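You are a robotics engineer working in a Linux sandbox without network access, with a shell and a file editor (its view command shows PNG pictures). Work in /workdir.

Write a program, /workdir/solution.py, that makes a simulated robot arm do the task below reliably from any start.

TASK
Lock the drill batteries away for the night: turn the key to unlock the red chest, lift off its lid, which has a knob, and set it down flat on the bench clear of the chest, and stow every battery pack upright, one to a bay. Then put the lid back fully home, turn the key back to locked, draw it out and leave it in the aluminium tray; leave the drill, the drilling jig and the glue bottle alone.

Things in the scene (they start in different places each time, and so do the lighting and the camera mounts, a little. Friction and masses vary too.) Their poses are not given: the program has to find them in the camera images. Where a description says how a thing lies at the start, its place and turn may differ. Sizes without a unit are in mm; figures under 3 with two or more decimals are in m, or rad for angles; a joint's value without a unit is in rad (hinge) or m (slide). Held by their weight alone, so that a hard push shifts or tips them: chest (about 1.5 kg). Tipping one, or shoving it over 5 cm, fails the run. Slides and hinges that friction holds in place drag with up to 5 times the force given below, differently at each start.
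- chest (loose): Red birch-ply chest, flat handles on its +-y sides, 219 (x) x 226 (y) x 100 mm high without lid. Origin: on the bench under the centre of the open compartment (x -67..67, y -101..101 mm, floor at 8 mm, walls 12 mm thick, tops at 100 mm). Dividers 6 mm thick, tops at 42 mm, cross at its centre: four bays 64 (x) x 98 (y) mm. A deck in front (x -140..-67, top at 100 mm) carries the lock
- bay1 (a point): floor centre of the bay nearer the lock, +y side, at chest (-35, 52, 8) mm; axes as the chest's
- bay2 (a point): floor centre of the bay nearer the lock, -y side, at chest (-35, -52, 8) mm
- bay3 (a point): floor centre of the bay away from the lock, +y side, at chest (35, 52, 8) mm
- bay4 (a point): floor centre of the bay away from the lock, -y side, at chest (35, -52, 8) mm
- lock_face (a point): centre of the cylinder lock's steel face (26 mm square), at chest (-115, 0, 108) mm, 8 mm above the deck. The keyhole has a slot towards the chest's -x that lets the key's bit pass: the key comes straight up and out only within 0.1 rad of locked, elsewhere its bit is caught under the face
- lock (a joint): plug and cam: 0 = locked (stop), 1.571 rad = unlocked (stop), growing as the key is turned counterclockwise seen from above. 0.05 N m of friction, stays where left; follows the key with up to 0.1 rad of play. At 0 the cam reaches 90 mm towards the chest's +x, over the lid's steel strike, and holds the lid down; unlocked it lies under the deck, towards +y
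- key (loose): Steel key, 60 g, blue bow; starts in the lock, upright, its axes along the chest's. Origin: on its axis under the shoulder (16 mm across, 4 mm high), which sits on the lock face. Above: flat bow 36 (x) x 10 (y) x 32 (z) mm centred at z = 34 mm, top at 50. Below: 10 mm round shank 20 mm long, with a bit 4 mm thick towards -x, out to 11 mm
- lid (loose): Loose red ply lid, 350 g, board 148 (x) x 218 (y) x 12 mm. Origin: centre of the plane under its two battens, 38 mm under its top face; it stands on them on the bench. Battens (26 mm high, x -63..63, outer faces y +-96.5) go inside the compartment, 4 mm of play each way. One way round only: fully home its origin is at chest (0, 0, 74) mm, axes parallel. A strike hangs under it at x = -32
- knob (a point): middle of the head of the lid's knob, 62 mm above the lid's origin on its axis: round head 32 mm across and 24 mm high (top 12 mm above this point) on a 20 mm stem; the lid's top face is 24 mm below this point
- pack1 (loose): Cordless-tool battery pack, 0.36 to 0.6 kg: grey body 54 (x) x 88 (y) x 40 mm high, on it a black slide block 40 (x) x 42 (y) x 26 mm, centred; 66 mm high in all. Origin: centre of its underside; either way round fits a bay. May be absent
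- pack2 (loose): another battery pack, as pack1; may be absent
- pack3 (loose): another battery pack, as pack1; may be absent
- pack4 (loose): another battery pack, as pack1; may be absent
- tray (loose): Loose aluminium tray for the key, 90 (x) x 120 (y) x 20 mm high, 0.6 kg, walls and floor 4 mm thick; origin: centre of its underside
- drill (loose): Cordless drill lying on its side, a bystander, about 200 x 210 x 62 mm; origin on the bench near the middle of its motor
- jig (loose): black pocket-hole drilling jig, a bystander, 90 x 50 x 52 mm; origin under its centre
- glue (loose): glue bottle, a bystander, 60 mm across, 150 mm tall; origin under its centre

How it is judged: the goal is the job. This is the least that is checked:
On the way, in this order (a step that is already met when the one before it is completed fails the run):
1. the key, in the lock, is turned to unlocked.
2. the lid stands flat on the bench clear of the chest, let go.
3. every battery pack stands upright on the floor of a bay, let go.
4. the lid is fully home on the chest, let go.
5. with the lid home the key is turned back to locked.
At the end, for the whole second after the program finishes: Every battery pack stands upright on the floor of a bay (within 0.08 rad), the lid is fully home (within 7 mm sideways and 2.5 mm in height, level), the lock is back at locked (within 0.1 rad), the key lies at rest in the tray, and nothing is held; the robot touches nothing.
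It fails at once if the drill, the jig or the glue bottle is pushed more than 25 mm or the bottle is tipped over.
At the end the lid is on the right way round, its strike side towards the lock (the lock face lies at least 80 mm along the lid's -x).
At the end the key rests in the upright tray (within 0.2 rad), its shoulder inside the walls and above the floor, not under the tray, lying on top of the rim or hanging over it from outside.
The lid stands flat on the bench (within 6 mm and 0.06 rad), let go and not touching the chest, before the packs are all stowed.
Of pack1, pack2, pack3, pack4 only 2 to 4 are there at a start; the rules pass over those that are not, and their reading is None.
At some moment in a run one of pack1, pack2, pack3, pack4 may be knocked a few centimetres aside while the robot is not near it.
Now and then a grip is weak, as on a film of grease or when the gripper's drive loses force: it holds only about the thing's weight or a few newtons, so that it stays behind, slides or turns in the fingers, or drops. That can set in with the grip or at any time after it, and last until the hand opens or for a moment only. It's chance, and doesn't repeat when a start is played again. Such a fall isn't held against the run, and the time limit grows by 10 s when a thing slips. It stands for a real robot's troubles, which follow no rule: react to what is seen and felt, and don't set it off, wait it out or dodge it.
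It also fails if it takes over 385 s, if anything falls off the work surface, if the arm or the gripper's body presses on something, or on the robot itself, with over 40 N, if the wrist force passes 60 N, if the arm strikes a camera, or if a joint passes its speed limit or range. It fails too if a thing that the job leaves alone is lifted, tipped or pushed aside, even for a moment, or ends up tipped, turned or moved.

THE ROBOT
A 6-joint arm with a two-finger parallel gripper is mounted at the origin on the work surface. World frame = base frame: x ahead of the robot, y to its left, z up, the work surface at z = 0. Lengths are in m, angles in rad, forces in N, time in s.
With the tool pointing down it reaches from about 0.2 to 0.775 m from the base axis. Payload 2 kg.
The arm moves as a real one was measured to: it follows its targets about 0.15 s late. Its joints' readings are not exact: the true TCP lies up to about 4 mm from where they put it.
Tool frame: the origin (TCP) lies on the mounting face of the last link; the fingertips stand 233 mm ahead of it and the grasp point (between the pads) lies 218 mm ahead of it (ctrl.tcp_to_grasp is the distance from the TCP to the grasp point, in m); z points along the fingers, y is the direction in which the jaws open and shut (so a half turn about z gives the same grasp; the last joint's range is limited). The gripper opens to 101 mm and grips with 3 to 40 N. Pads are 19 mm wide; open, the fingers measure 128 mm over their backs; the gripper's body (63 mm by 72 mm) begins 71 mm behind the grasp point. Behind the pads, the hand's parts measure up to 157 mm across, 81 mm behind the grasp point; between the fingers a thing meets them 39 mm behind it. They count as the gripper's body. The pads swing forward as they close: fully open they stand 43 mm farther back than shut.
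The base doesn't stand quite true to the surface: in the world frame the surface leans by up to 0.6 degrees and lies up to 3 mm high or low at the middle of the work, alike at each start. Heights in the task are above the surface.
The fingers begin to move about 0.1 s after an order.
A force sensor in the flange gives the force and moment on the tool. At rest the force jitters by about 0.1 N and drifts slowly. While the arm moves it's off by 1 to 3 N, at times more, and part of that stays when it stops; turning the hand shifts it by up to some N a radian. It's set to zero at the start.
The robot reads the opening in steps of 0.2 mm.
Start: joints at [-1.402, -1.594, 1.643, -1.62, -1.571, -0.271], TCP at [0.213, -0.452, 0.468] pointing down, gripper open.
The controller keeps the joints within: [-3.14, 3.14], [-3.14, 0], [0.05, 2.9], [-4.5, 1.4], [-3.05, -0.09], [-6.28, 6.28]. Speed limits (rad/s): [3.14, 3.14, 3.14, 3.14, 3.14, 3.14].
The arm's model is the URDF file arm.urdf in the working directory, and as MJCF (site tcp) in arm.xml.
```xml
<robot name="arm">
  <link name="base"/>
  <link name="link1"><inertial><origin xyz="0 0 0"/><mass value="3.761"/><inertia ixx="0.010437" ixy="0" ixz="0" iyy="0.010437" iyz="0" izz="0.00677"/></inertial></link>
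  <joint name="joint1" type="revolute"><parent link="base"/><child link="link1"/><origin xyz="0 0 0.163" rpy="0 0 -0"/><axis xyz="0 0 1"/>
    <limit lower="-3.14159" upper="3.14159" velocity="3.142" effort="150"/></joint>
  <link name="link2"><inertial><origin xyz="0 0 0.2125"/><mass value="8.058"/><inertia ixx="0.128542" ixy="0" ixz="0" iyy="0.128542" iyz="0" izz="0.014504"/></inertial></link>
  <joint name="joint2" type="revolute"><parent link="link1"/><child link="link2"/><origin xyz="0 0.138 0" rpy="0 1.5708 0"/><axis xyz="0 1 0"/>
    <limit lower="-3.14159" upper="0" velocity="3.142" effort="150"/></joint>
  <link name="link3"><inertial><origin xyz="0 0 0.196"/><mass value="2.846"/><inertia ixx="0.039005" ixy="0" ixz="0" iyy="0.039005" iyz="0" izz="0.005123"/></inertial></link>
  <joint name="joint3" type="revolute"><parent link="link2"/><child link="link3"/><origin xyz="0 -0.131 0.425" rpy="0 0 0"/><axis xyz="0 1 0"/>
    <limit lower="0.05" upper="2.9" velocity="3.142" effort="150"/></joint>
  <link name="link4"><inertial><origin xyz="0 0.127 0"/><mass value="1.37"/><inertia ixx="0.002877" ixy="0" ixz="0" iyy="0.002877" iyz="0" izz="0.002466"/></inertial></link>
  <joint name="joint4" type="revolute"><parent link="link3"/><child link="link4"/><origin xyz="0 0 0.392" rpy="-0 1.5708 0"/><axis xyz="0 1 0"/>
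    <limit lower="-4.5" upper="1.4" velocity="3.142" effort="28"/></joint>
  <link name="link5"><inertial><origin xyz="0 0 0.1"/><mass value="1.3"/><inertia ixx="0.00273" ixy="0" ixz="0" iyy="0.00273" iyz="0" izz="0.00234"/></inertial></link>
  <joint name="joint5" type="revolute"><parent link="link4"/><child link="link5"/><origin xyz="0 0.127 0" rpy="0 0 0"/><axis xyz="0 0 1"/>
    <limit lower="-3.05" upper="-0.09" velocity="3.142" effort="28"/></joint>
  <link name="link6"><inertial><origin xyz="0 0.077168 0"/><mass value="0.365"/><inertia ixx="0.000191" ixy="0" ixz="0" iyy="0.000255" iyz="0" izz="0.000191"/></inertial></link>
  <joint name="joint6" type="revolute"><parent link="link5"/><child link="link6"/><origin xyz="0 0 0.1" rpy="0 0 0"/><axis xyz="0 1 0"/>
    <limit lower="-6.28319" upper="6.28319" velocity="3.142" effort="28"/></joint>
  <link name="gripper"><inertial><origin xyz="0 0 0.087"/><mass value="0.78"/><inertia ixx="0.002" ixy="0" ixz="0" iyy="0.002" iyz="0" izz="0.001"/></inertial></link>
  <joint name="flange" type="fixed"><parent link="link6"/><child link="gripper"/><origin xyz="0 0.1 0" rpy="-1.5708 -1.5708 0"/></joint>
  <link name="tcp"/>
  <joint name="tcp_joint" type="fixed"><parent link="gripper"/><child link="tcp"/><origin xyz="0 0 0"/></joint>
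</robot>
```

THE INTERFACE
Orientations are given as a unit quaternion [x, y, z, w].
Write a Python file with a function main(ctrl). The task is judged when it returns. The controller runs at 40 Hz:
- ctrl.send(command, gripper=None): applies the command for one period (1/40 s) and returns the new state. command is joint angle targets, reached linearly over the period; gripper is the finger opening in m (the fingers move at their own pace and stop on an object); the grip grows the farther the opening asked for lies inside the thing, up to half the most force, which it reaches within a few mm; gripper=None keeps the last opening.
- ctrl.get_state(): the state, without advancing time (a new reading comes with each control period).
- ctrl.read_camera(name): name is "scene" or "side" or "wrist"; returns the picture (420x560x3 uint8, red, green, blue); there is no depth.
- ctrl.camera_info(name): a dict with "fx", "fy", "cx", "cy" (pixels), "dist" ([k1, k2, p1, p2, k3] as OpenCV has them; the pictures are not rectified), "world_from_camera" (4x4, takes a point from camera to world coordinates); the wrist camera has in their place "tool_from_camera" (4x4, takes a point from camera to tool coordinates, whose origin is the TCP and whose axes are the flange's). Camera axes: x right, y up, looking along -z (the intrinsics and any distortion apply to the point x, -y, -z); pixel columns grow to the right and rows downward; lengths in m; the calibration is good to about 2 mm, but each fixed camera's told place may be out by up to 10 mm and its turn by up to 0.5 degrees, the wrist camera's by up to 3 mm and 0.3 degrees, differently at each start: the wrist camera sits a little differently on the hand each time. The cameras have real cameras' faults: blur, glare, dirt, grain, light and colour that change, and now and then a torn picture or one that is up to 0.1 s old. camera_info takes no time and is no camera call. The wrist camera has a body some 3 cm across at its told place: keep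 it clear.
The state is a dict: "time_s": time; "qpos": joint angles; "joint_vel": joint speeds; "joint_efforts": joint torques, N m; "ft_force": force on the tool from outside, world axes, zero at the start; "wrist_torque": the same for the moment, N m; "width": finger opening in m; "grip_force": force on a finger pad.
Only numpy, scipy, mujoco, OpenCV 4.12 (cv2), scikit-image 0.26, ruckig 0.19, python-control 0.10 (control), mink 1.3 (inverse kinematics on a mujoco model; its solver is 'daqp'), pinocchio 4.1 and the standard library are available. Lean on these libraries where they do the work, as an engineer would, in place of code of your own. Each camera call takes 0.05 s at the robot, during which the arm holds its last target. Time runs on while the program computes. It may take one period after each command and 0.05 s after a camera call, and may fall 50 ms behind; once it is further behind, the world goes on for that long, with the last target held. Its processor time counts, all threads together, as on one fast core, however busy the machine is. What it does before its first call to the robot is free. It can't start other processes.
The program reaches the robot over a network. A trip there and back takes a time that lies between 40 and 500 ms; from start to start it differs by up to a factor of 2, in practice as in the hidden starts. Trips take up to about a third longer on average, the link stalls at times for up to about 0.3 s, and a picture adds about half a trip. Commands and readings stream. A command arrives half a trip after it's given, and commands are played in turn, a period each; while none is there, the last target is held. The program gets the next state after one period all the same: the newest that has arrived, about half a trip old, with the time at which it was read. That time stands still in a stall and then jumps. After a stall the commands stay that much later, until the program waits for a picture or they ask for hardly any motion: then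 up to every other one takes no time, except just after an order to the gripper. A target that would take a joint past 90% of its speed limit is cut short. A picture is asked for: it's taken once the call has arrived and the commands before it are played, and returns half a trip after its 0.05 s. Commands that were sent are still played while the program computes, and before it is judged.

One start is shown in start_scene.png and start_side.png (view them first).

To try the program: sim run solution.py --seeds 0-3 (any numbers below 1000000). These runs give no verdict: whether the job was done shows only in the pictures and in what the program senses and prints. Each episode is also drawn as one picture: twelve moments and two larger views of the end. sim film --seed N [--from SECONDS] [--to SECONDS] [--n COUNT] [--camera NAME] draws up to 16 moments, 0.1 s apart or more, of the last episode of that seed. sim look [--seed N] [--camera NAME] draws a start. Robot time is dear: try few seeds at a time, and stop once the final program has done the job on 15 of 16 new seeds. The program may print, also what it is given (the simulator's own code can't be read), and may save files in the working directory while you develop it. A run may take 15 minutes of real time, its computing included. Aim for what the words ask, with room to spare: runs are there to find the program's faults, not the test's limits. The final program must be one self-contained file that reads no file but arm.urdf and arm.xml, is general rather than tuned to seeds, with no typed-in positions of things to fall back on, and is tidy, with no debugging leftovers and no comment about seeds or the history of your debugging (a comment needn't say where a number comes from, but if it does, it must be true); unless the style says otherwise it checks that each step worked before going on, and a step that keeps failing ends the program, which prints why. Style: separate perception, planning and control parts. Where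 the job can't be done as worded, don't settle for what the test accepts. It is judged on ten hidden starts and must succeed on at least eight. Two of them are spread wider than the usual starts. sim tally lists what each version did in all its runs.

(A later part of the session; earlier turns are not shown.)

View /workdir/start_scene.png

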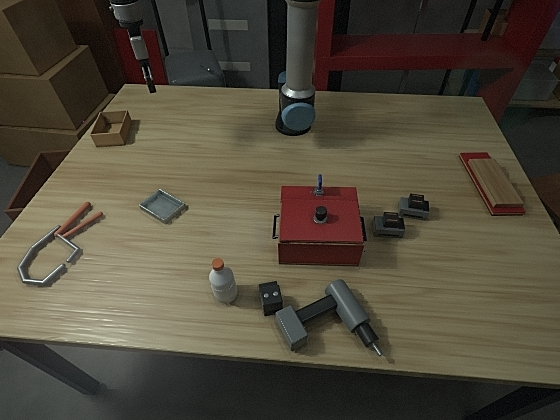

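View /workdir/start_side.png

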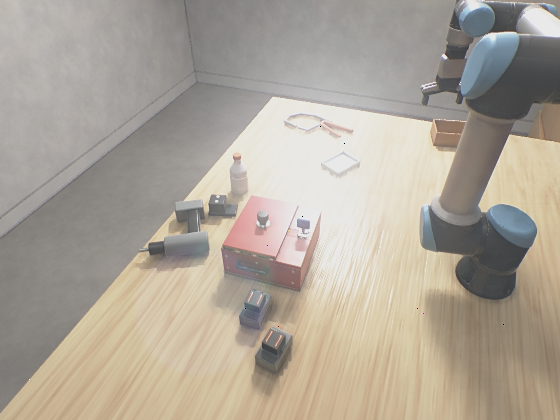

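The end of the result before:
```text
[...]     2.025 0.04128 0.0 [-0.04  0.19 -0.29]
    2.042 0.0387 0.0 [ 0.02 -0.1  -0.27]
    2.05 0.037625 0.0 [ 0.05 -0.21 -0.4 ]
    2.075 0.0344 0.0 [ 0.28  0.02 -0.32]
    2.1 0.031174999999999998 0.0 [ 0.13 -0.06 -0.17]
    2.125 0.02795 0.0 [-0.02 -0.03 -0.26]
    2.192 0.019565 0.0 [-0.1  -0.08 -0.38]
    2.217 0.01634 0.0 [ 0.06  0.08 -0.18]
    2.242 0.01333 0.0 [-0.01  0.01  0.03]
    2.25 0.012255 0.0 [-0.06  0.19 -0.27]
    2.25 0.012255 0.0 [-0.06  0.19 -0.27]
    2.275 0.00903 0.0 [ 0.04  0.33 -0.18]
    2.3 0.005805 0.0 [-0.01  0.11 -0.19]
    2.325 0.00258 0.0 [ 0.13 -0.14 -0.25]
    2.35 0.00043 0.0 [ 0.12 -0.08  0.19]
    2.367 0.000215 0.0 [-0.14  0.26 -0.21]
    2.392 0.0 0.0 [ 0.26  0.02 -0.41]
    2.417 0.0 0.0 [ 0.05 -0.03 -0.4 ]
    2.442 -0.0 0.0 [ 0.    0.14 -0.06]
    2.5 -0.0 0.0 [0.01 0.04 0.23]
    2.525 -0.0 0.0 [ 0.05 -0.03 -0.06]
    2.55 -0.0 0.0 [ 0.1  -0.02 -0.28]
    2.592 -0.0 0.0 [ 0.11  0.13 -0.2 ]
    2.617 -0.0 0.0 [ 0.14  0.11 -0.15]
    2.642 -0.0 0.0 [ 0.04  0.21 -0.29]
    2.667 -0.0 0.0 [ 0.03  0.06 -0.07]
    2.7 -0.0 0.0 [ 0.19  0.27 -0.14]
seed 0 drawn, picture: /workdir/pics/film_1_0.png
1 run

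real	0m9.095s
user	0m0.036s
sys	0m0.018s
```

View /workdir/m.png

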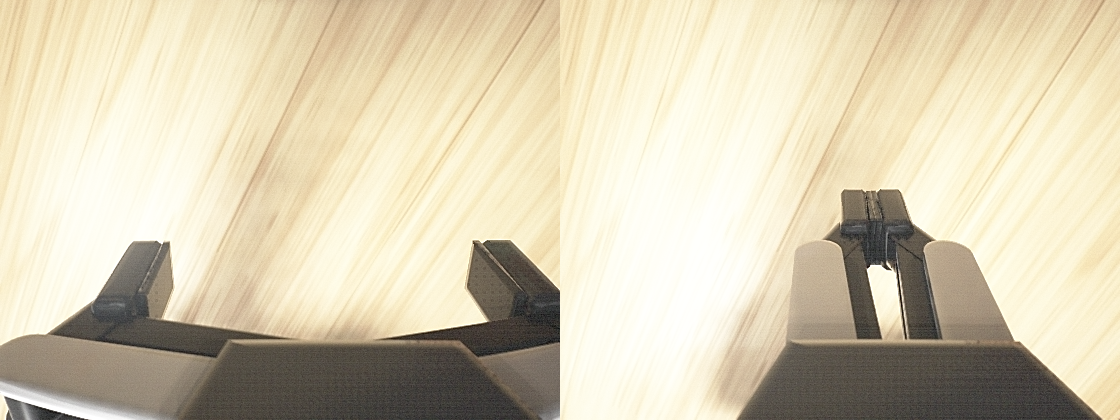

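```bash
cd /workdir; cat > p1.py <<'E'
import numpy as np, cv2, pickle, mujoco, os, glob
from scipy.spatial.transform import Rotation as Rot
M=mujoco.MjModel.from_xml_path('arm.xml'); D=mujoco.MjData(M)
def fk(q):
    D.qpos[:]=q; mujoco.mj_kinematics(M,D); T=np.eye(4); T[:3,:3]=D.site_xmat[0].reshape(3,3); T[:3,3]=D.site_xpos[0]; return T
def ik(T,q):
    q=np.array(q); J=np.zeros((6,6))
    for i in range(100):
        C=fk(q); e=np.r_[T[:3,3]-C[:3,3],Rot.from_matrix(T[:3,:3]@C[:3,:3].T).as_rotvec()]
        if np.abs(e).max()<1e-6: break
        mujoco.mj_comPos(M,D); mujoco.mj_jacSite(M,D,J[:3],J[3:],0)
        d=np.linalg.solve(J.T@J+1e-6*np.eye(6),J.T@e); q+=d*min(1,0.3/np.abs(d).max())
    return q
def pose(p,yaw,tilt=0):
    T=np.eye(4); T[:3,:3]=(Rot.from_euler('z',yaw)*Rot.from_euler('x',np.pi)*Rot.from_euler('y',tilt)).as_matrix(); T[:3,3]=p; return T
def main(ctrl):
    q=np.array(ctrl.get_state()['qpos']); print(fk(q).round(3))
    rec={'info':{n:ctrl.camera_info(n) for n in ['scene','side','wrist']},'shots':[]}
    for n in ['scene','side']: rec[n]=ctrl.read_camera(n)
    def go(T):
        nonlocal q
        q1=ik(T,q); n=int(40*max(0.8,np.abs(q1-q).max()*1.3))
        for i in range(1,n+1):
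            s=i/n; s=s**3*(10-15*s+6*s*s); ctrl.send(q+(q1-q)*s)
        q=q1
        for i in range(14): ctrl.send(q)
        im=ctrl.read_camera('wrist'); s=ctrl.get_state()
        print(round(s['time_s'],2),q.round(2),((s['qpos']-q)*1000).round(2),s['ft_force'].round(1))
        rec['shots'].append((im,fk(s['qpos']),s['width']))
    for a in [-0.6,0,0.6]:
        go(pose([0.42*np.cos(a),0.42*np.sin(a),0.62],a+np.pi,0.12))
    go(pose([0.48,0.28,0.42],np.pi))
    go(pose([0.46,0.03,0.50],np.pi))
    go(pose([0.5,-0.28,0.42],np.pi))
    pickle.dump(rec,open('data/s_%d.pkl'%int(abs(rec['info']['scene']['world_from_camera'][0,3])*1e6),'wb'))
E
time sim run p1.py --seeds 0-5 | cut -c1-200; ls -tr data; cat > show.py <<'E'
import pickle,sys,cv2,numpy as np,glob
def mont(I,c=3,f='m.png'):
    I=list(I)
    while len(I)%c: I.append(I[0]*0)
    cv2.imwrite(f,np.vstack([np.hstack(I[i:i+c]) for i in range(0,len(I),c)])[...,::-1])
if __name__=='__main__':
    F=sorted(glob.glob('data/s_*.pkl'))
    for k in range(3):
        mont([s[0] for f in F[2*k:2*k+2] for s in pickle.load(open(f,'rb'))['shots']],3,f'm{k}.png')
E
python show.py
```

View /workdir/m0.png

View /workdir/m1.png

View /workdir/m2.png

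```text
seed 0: ran (14.95 s)
  peaks (forces smoothed over 0.04 s; joint_speed as a share of its limit): {'wrist_N': 2.93, 'joint_speed': 0.45}
  printed:
    [[ 0.426 -0.905 -0.     0.213]
     [-0.905 -0.426  0.    -0.452]
     [-0.     0.    -1.     0.468]
     [ 0.     0.     0.     1.   ]]
    5.52 [-0.92 -1.69  1.31 -1.08 -1.61  2.83] [ 0.   -0.01  0.    0.    0.   -0.02] [ 0.3 -9.9 -0.7]
    7.15 [-0.32 -1.69  1.31 -1.08 -1.61  2.83] [-0.02  0.    0.01  0.    0.    0.01] [ 2.5 -7.9 -0.8]
    8.72 [ 0.28 -1.69  1.31 -1.08 -1.61  2.83] [-0.02 -0.01 -0.    0.    0.   -0.01] [ 4.2 -5.2 -0.6]
    10.34 [ 0.28 -1.45  1.61 -1.74 -1.57  3.43] [-0.   -0.01 -0.04  0.12 -0.   -0.1 ] [ 2.9 -7.6  0.2]
    11.97 [-0.23 -1.69  1.65 -1.53 -1.57  2.91] [ 0.02  0.01 -0.   -0.02 -0.    0.05] [ 3.3 -6.9 -0.3]
    13.53 [-0.75 -1.41  1.56 -1.73 -1.57  2.4 ] [ 0.04 -0.03  0.02  0.03 -0.    0.1 ] [ 2.7 -7.  -0.2]
seed 1: ran (15.3 s)
  peaks (forces smoothed over 0.04 s; joint_speed as a share of its limit): {'wrist_N': 2.93, 'joint_speed': 0.45}
  printed:
    [[ 0.426 -0.905 -0.     0.213]
     [-0.905 -0.426  0.    -0.452]
     [-0.     0.    -1.     0.468]
     [ 0.     0.     0.     1.   ]]
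    5.71 [-0.92 -1.69  1.31 -1.08 -1.61  2.83] [ 0.   -0.01  0.    0.    0.02 -0.01] [-4.5  3.6  0.4]
    7.32 [-0.32 -1.69  1.31 -1.08 -1.61  2.83] [-0.02  0.   -0.    0.    0.    0.01] [-4.6  1.3  0.7]
    8.95 [ 0.28 -1.69  1.31 -1.08 -1.61  2.83] [-0.04  0.   -0.   -0.01 -0.01  0.01] [-3.6  0.3  0.4]
    10.58 [ 0.28 -1.45  1.61 -1.74 -1.57  3.43] [-0.    0.   -0.02  0.07 -0.01 -0.06] [-5.1  1.9  0.6]
    12.26 [-0.23 -1.69  1.65 -1.53 -1.57  2.91] [ 0.02  0.   -0.   -0.   -0.    0.02] [-4.7  2.5  0.1]
    13.87 [-0.75 -1.41  1.56 -1.73 -1.57  2.4 ] [ 0.02 -0.02  0.01  0.02 -0.    0.07] [-4.6  2.8 -0.2]
seed 2: ran (16.51 s)
  peaks (forces smoothed over 0.04 s; joint_speed as a share of its limit): {'wrist_N': 2.9, 'joint_speed': 0.45}
  printed:
    [[ 0.426 -0.905 -0.     0.213]
     [-0.905 -0.426  0.    -0.452]
     [-0.     0.    -1.     0.468]
     [ 0.     0.     0.     1.   ]]
    6.05 [-0.92 -1.69  1.31 -1.08 -1.61  2.83] [-0.01  0.01  0.   -0.01  0.   -0.01] [-2.6 -0.1  0.2]
    7.78 [-0.32 -1.69  1.31 -1.08 -1.61  2.83] [-0.07 -0.01 -0.    0.    0.   -0.01] [-1.8 -0.8 -0.1]
    9.62 [ 0.28 -1.69  1.31 -1.08 -1.61  2.83] [-0.02  0.   -0.    0.   -0.01  0.01] [-1.1 -1.1  0.1]
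    11.49 [ 0.28 -1.45  1.61 -1.74 -1.57  3.43] [ 0.01  0.   -0.01  0.03 -0.   -0.02] [-2.4 -0.3  0.5]
    13.28 [-0.23 -1.69  1.65 -1.53 -1.57  2.91] [ 0.02  0.01 -0.   -0.   -0.    0.02] [-1.6 -0.1 -0.2]
    15.04 [-0.75 -1.41  1.56 -1.73 -1.57  2.4 ] [ 0.01 -0.01  0.01  0.02 -0.    0.04] [-1.9  0.1  0.1]
seed 3: ran (15.56 s)
  peaks (forces smoothed over 0.04 s; joint_speed as a share of its limit): {'wrist_N': 2.93, 'joint_speed': 0.45}
  printed:
    [[ 0.426 -0.905  0.     0.213]
     [-0.905 -0.426  0.    -0.452]
     [-0.    -0.    -1.     0.468]
     [ 0.     0.     0.     1.   ]]
    5.73 [-0.92 -1.69  1.31 -1.08 -1.61  2.83] [ 0.    0.    0.    0.    0.   -0.01] [-0.9 -2.1 -0.5]
    7.41 [-0.32 -1.69  1.31 -1.08 -1.61  2.83] [-0.02  0.   -0.    0.   -0.01 -0.01] [-0.3 -2.2 -0.6]
    9.07 [ 0.28 -1.69  1.31 -1.08 -1.61  2.83] [-0.04 -0.01 -0.    0.   -0.01 -0.01] [ 0.4 -1.4 -0.5]
    10.79 [ 0.28 -1.45  1.61 -1.74 -1.57  3.43] [-0.   -0.01 -0.01  0.05 -0.   -0.05] [-0.9 -1.5 -0.1]
    12.47 [-0.23 -1.69  1.65 -1.53 -1.57  2.91] [ 0.04  0.03 -0.   -0.03 -0.    0.07] [-0.2 -1.4 -0.5]
    14.09 [-0.75 -1.41  1.56 -1.73 -1.57  2.4 ] [ 0.08 -0.04  0.02  0.04 -0.01  0.13] [-0.6 -1.1 -0.3]
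seed 4: ran (15.71 s)
  peaks (forces smoothed over 0.04 s; joint_speed as a share of its limit): {'wrist_N': 2.93, 'joint_speed': 0.45}
  printed:
    [[ 0.426 -0.905 -0.     0.213]
     [-0.905 -0.426  0.    -0.452]
     [-0.     0.    -1.     0.468]
     [ 0.     0.     0.     1.   ]]
    5.78 [-0.92 -1.69  1.31 -1.08 -1.61  2.83] [ 0.    0.   -0.01  0.    0.   -0.02] [ 3.5  3.3 -0.2]
    7.52 [-0.32 -1.69  1.31 -1.08 -1.61  2.83] [-0.01  0.   -0.   -0.01 -0.01  0.01] [ 1.9  3.2 -0. ]
    9.2 [ 0.28 -1.69  1.31 -1.08 -1.61  2.83] [-0.06  0.   -0.    0.    0.   -0.01] [0.9 3.  0.4]
    10.91 [ 0.28 -1.45  1.61 -1.74 -1.57  3.43] [-0.    0.   -0.02  0.05 -0.01 -0.06] [1.5 3.8 0.4]
    12.51 [-0.23 -1.69  1.65 -1.53 -1.57  2.91] [ 0.04  0.03 -0.   -0.03 -0.    0.08] [2.4 4.2 0.1]
    14.23 [-0.75 -1.41  1.56 -1.73 -1.57  2.4 ] [ 0.03 -0.02  0.01  0.02 -0.01  0.06] [2.  4.3 0.4]
seed 5: ran (16.77 s)
  peaks (forces smoothed over 0.04 s; joint_speed as a share of its limit): {'wrist_N': 2.94, 'joint_speed': 0.45}
  printed:
    [[ 0.426 -0.905 -0.     0.213]
     [-0.905 -0.426 -0.    -0.452]
     [ 0.     0.    -1.     0.468]
     [ 0.     0.     0.     1.   ]]
    6.15 [-0.92 -1.69  1.31 -1.08 -1.61  2.83] [ 0.    0.    0.    0.   -0.01 -0.01] [ 2.7 -4.3 -0.4]
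    7.97 [-0.32 -1.69  1.31 -1.08 -1.61  2.83] [-0.01  0.   -0.    0.    0.   -0.01] [ 3.3 -2.6 -0.5]
    9.82 [ 0.28 -1.69  1.31 -1.08 -1.61  2.83] [-0.01  0.    0.01  0.    0.   -0.01] [ 2.9 -1.1 -0.1]
    11.62 [ 0.28 -1.45  1.61 -1.74 -1.57  3.43] [ 0.01 -0.01 -0.04  0.09 -0.   -0.1 ] [ 2.5 -2.2  0.1]
    13.54 [-0.23 -1.69  1.65 -1.53 -1.57  2.91] [-0.01  0.   -0.   -0.   -0.    0.01] [ 2.9 -1.9 -0.4]
    15.26 [-0.75 -1.41  1.56 -1.73 -1.57  2.4 ] [ 0.04 -0.02  0.02  0.03 -0.    0.08] [ 2.3 -1.8  0.1]
seed 0 drawn, picture: /workdir/pics/film_7_0.png
seed 1 drawn, picture: /workdir/pics/film_7_1.png
seed 2 drawn, picture: /workdir/pics/film_7_2.png
seed 3 drawn, picture: /workdir/pics/film_7_3.png
seed 4 drawn, picture: /workdir/pics/film_7_4.png
seed 5 drawn, picture: /workdir/pics/film_7_5.png
6 run
p0_scene.png
p0_side.png
p0_wrist.png
p0_wrist2.png
s_1202431.pkl
s_1192016.pkl
s_1188327.pkl
s_1173712.pkl
s_1215098.pkl
s_1216535.pkl

real	0m44.349s
user	0m0.059s
sys	0m0.010s
```

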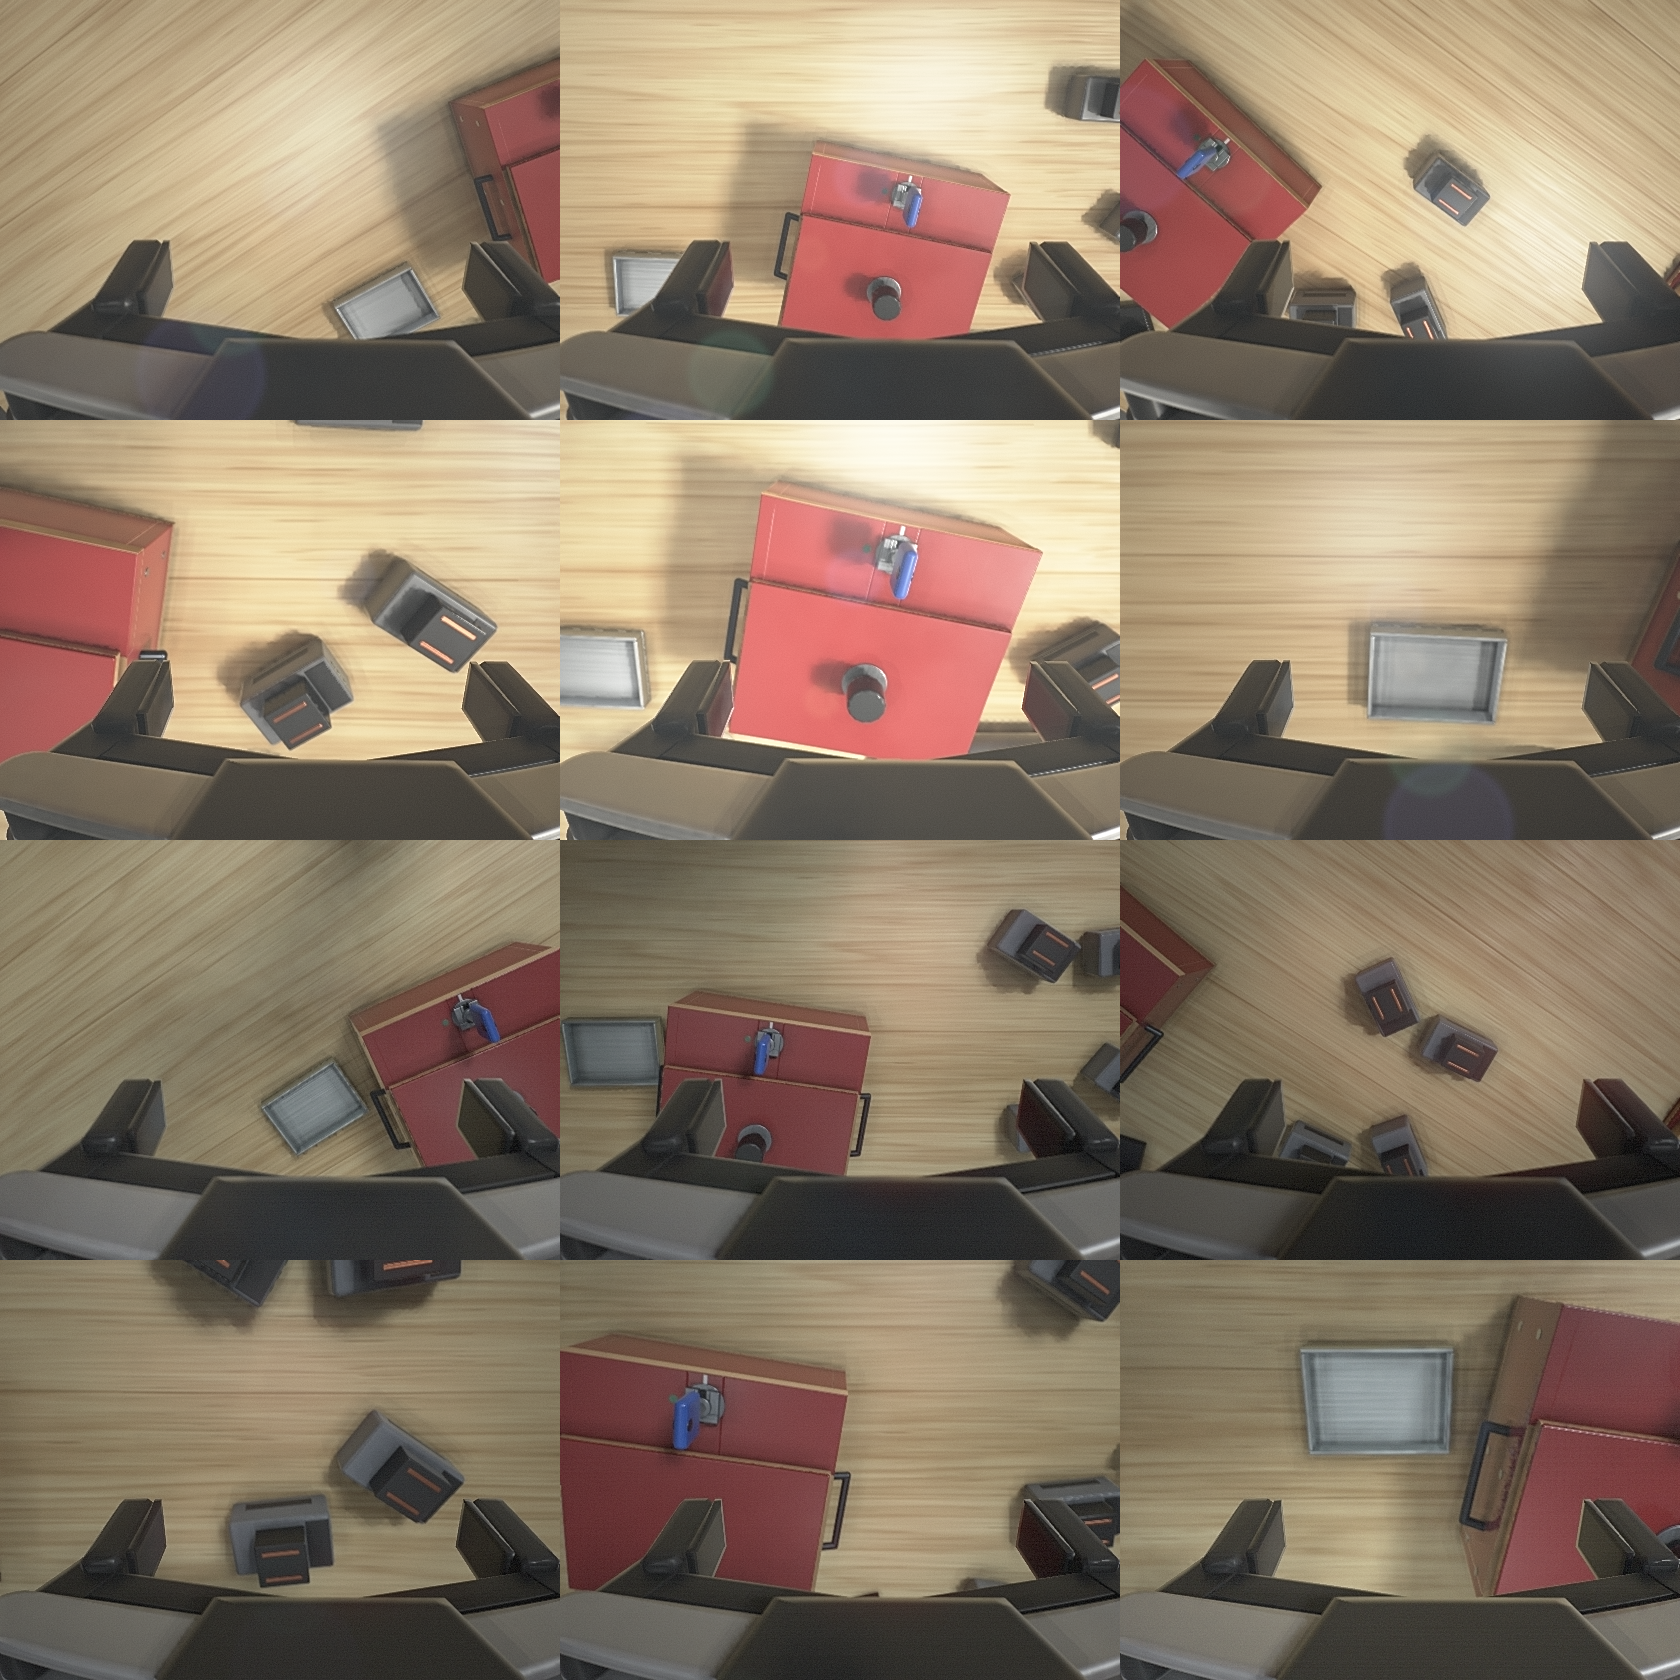

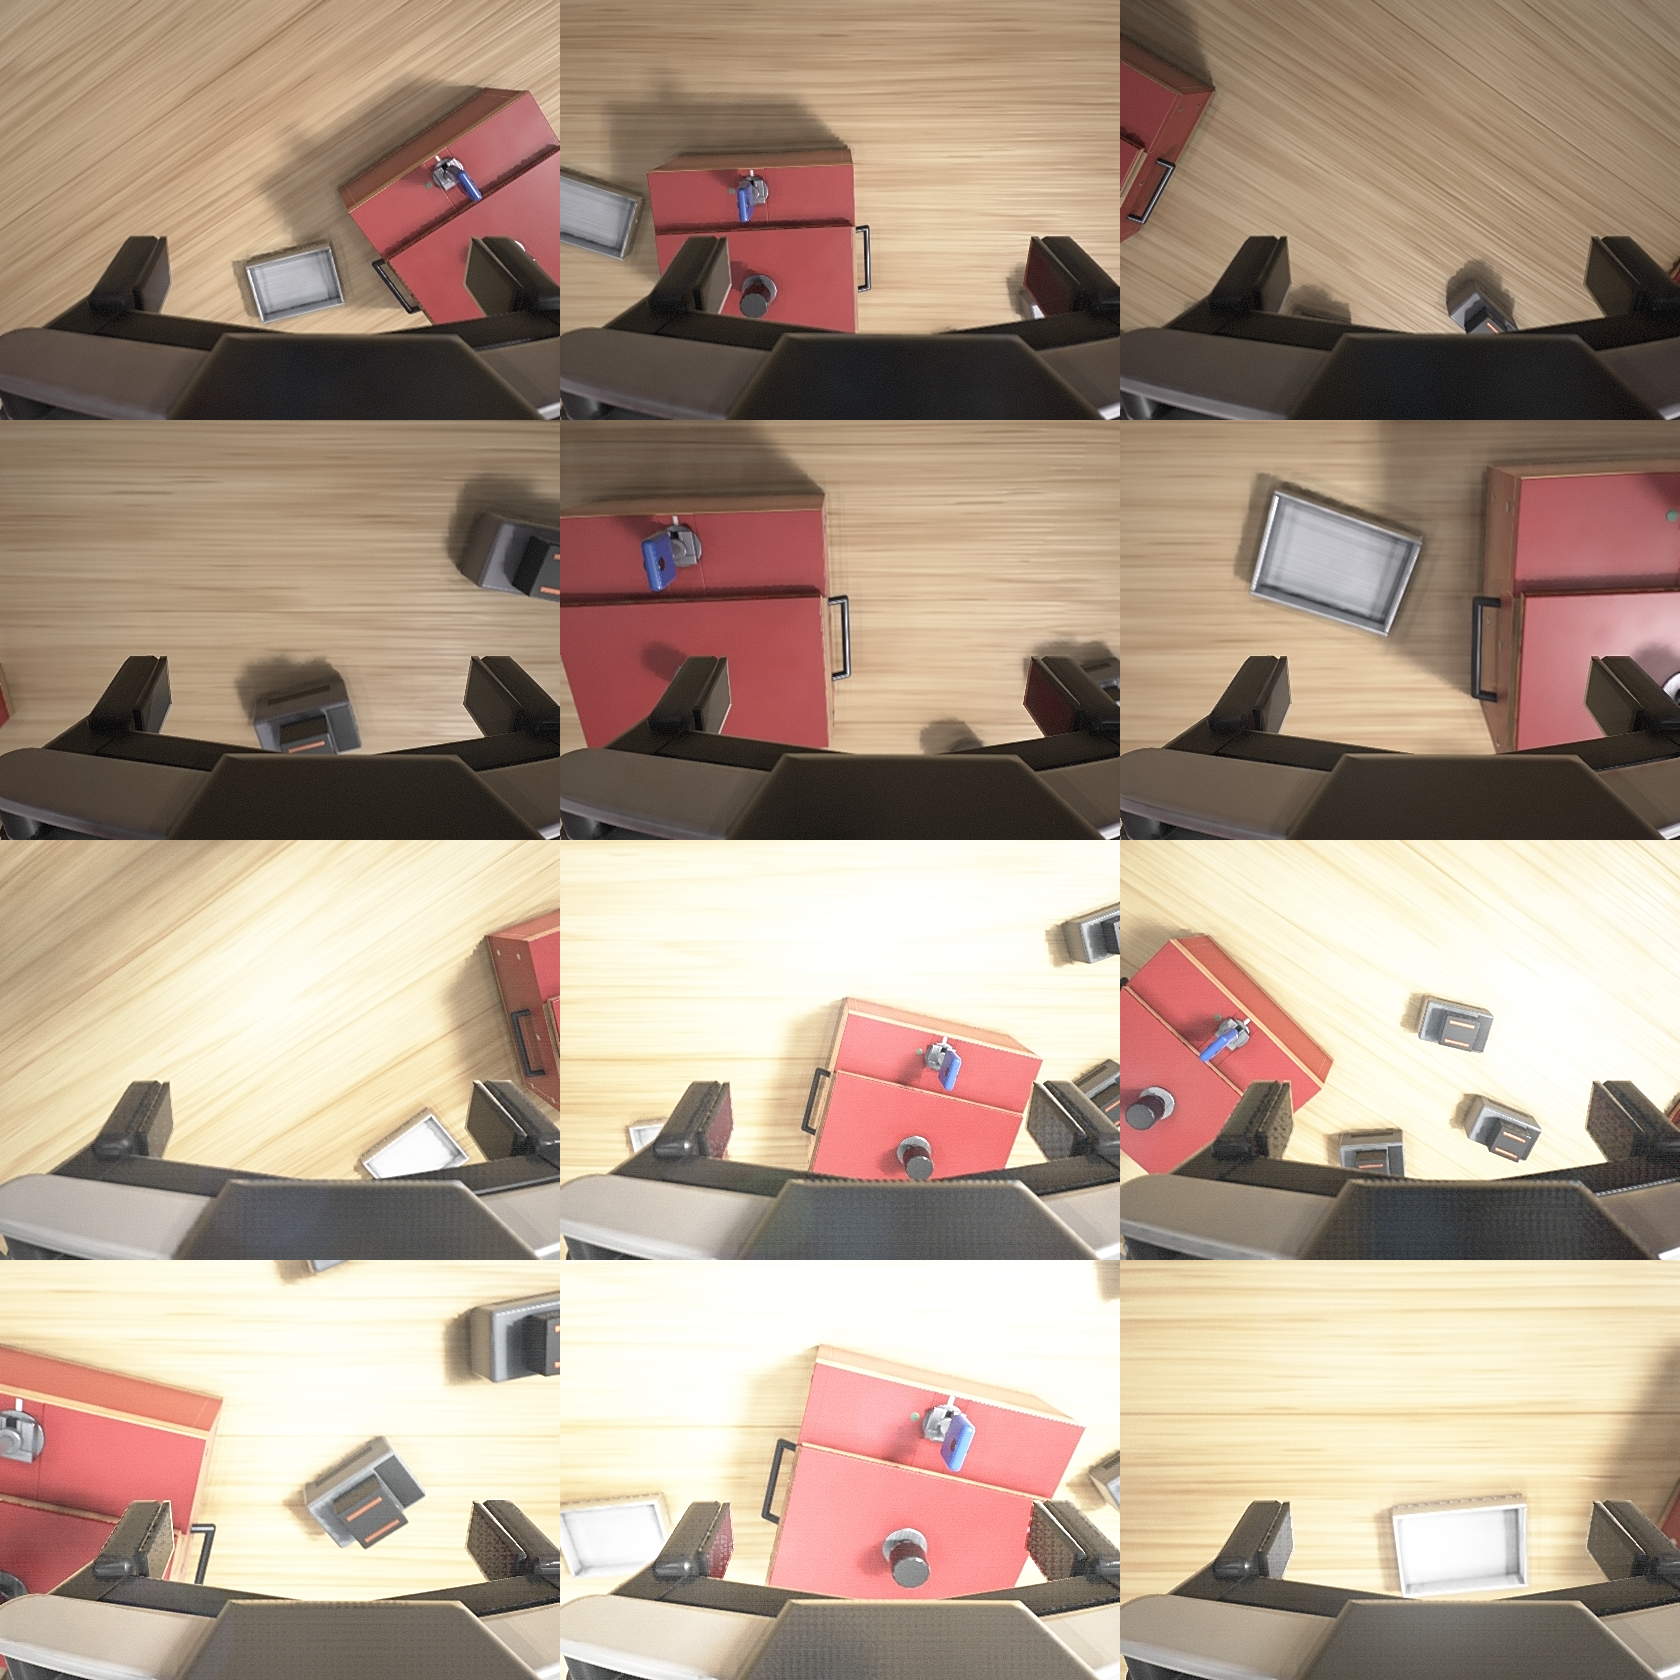

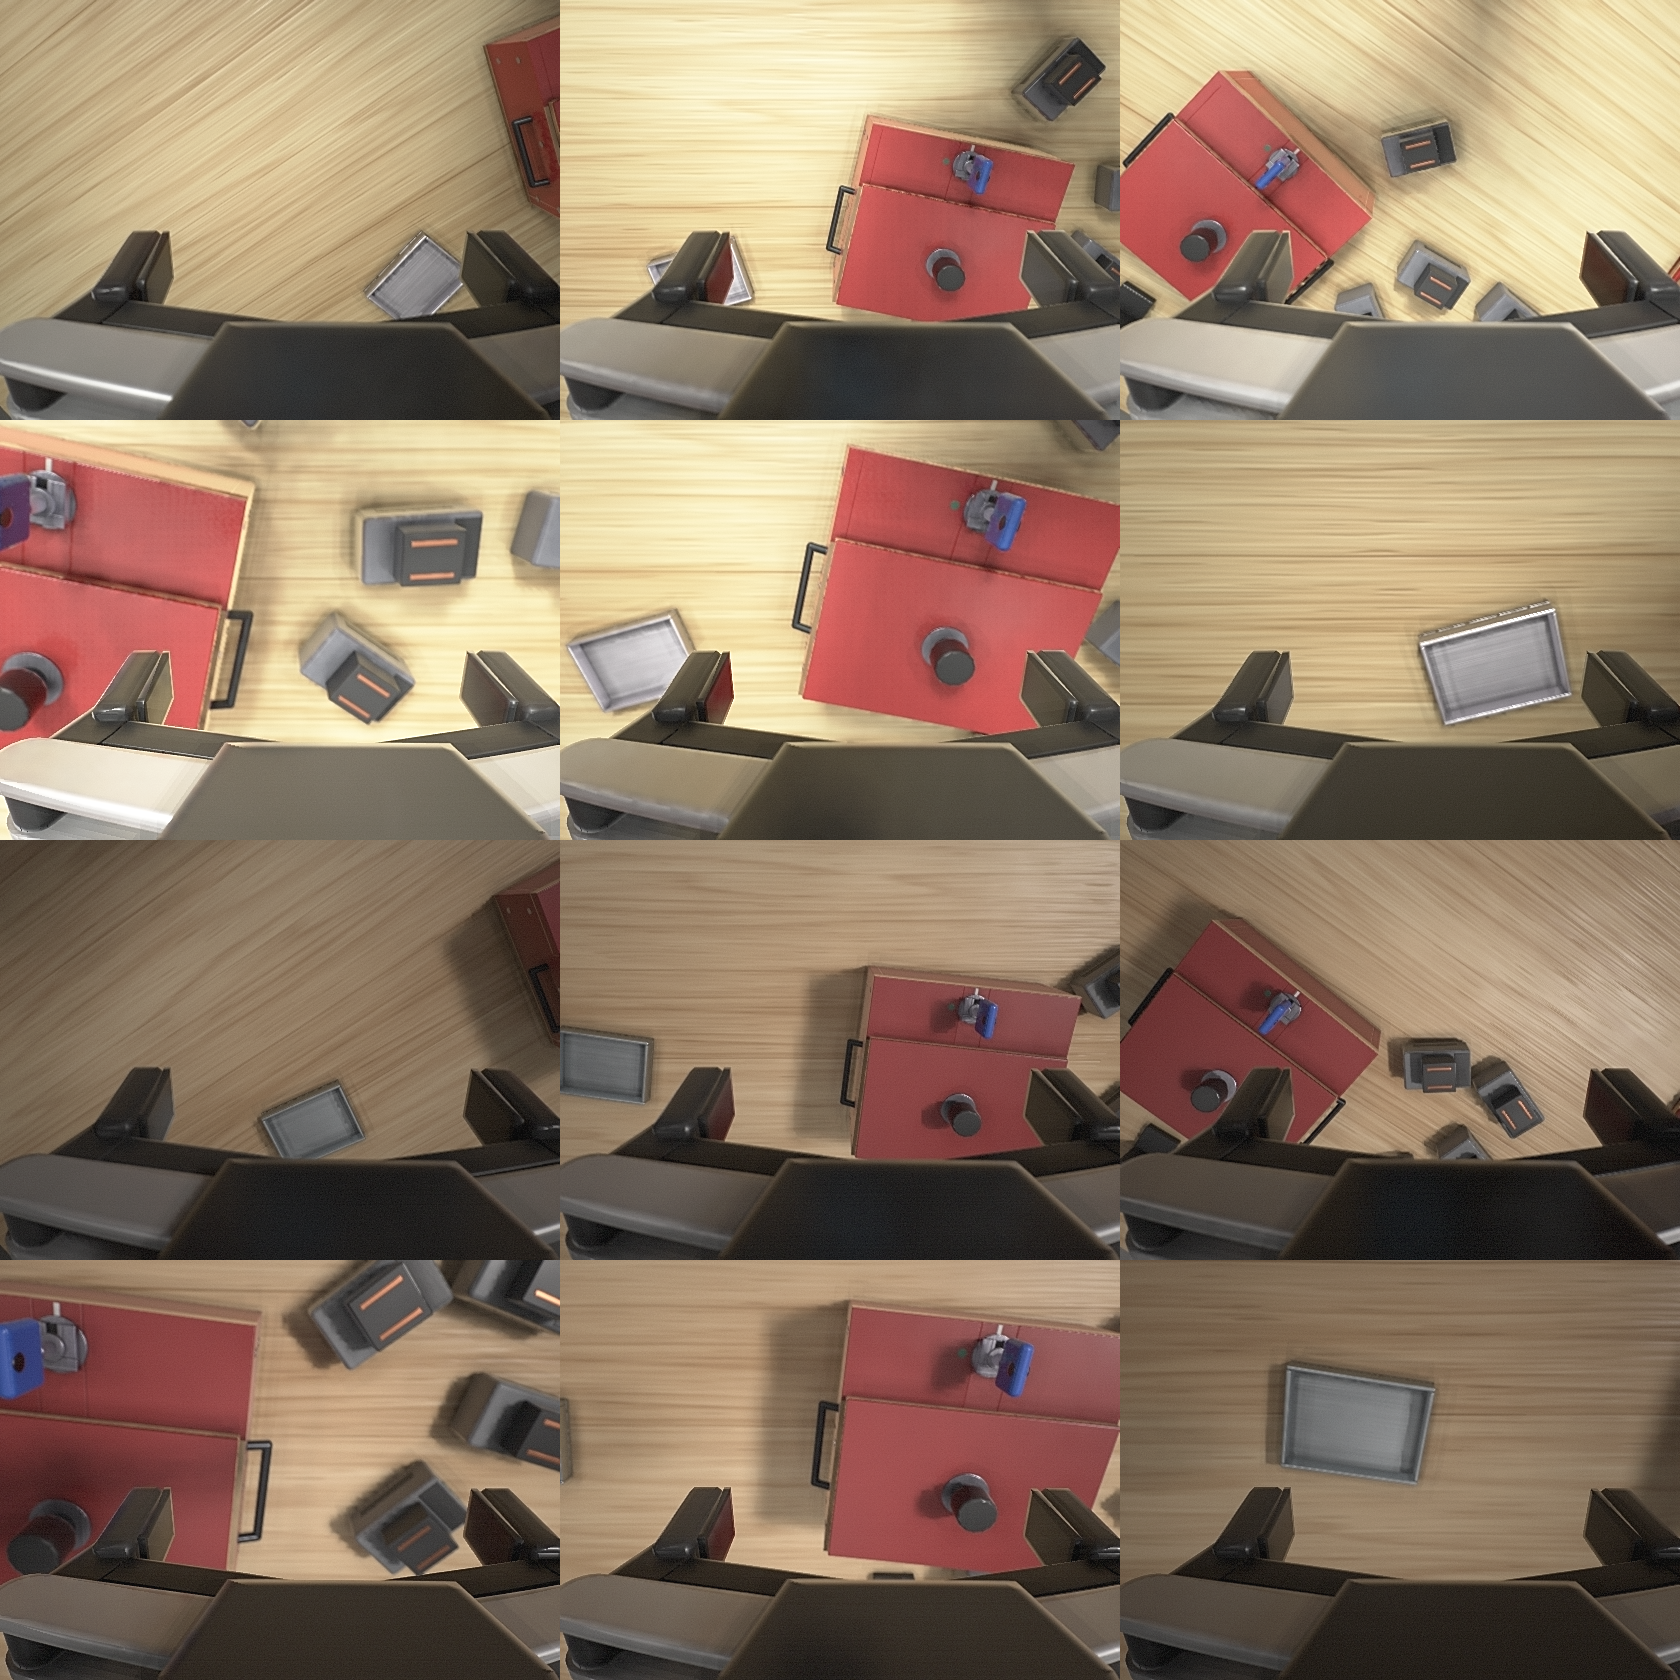

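```bash
cd /workdir; python -c "
import pickle,glob,cv2,numpy as np
from show import mont
F=sorted(glob.glob('data/s_*.pkl')); R=[pickle.load(open(f,'rb')) for f in F]
for r in R: print(r['info']['wrist'])
z=lambda im,x,y,w=280,h=210: cv2.resize(im[y:y+h,x:x+w],(840,630),interpolation=cv2.INTER_CUBIC)
mont([z(R[0]['shots'][4][0],160,40),z(R[2]['shots'][4][0],40,60),z(R[4]['shots'][3][0],280,60),z(R[3]['shots'][4][0],200,60),z(R[4]['shots'][4][0],220,110),z(R[5]['shots'][3][0],280,0)],2)
"
```

View /workdir/m.png

```text
{'fx': 430.84999999999997, 'fy': 430.84999999999997, 'cx': 278.71250000000003, 'cy': 175.375, 'dist': array([ 0.16, -0.22,  0.  ,  0.  ,  0.  ]), 'tool_from_camera': array([[ 6.42451075e-04,  9.32154082e-01,  3.62061259e-01,
         8.03557373e-02],
       [ 9.99999793e-01, -5.84663618e-04, -2.69165401e-04,
        -1.20780844e-02],
       [-3.92195815e-05,  3.62061357e-01, -9.32154264e-01,
         6.00359762e-02],
       [ 0.00000000e+00,  0.00000000e+00,  0.00000000e+00,
         1.00000000e+00]])}
{'fx': 430.84999999999997, 'fy': 430.84999999999997, 'cx': 278.71250000000003, 'cy': 175.375, 'dist': array([ 0.16, -0.22,  0.  ,  0.  ,  0.  ]), 'tool_from_camera': array([[ 6.42451075e-04,  9.32154082e-01,  3.62061259e-01,
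         8.03533541e-02],
       [ 9.99999793e-01, -5.84663618e-04, -2.69165401e-04,
        -1.20805783e-02],
       [-3.92195815e-05,  3.62061357e-01, -9.32154264e-01,
         6.00341914e-02],
       [ 0.00000000e+00,  0.00000000e+00,  0.00000000e+00,
         1.00000000e+00]])}
{'fx': 430.84999999999997, 'fy': 430.84999999999997, 'cx': 278.71250000000003, 'cy': 175.375, 'dist': array([ 0.16, -0.22,  0.  ,  0.  ,  0.  ]), 'tool_from_camera': array([[ 6.42451075e-04,  9.32154082e-01,  3.62061259e-01,
         8.03544308e-02],
       [ 9.99999793e-01, -5.84663618e-04, -2.69165401e-04,
        -1.20793882e-02],
       [-3.92195815e-05,  3.62061357e-01, -9.32154264e-01,
         6.00335309e-02],
       [ 0.00000000e+00,  0.00000000e+00,  0.00000000e+00,
         1.00000000e+00]])}
{'fx': 430.84999999999997, 'fy': 430.84999999999997, 'cx': 278.71250000000003, 'cy': 175.375, 'dist': array([ 0.16, -0.22,  0.  ,  0.  ,  0.  ]), 'tool_from_camera': array([[ 6.42451075e-04,  9.32154082e-01,  3.62061259e-01,
         8.03536185e-02],
       [ 9.99999793e-01, -5.84663618e-04, -2.69165401e-04,
        -1.20801929e-02],
       [-3.92195815e-05,  3.62061357e-01, -9.32154264e-01,
         6.00316891e-02],
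       [ 0.00000000e+00,  0.00000000e+00,  0.00000000e+00,
         1.00000000e+00]])}
{'fx': 430.84999999999997, 'fy': 430.84999999999997, 'cx': 278.71250000000003, 'cy': 175.375, 'dist': array([ 0.16, -0.22,  0.  ,  0.  ,  0.  ]), 'tool_from_camera': array([[ 6.42451075e-04,  9.32154082e-01,  3.62061259e-01,
         8.03523532e-02],
       [ 9.99999793e-01, -5.84663618e-04, -2.69165401e-04,
        -1.20816695e-02],
       [-3.92195815e-05,  3.62061357e-01, -9.32154264e-01,
         6.00343653e-02],
       [ 0.00000000e+00,  0.00000000e+00,  0.00000000e+00,
         1.00000000e+00]])}
{'fx': 430.84999999999997, 'fy': 430.84999999999997, 'cx': 278.71250000000003, 'cy': 175.375, 'dist': array([ 0.16, -0.22,  0.  ,  0.  ,  0.  ]), 'tool_from_camera': array([[ 6.42451075e-04,  9.32154082e-01,  3.62061259e-01,
         8.03560317e-02],
       [ 9.99999793e-01, -5.84663618e-04, -2.69165401e-04,
        -1.20777044e-02],
       [-3.92195815e-05,  3.62061357e-01, -9.32154264e-01,
         6.00344830e-02],
       [ 0.00000000e+00,  0.00000000e+00,  0.00000000e+00,
         1.00000000e+00]])}
```

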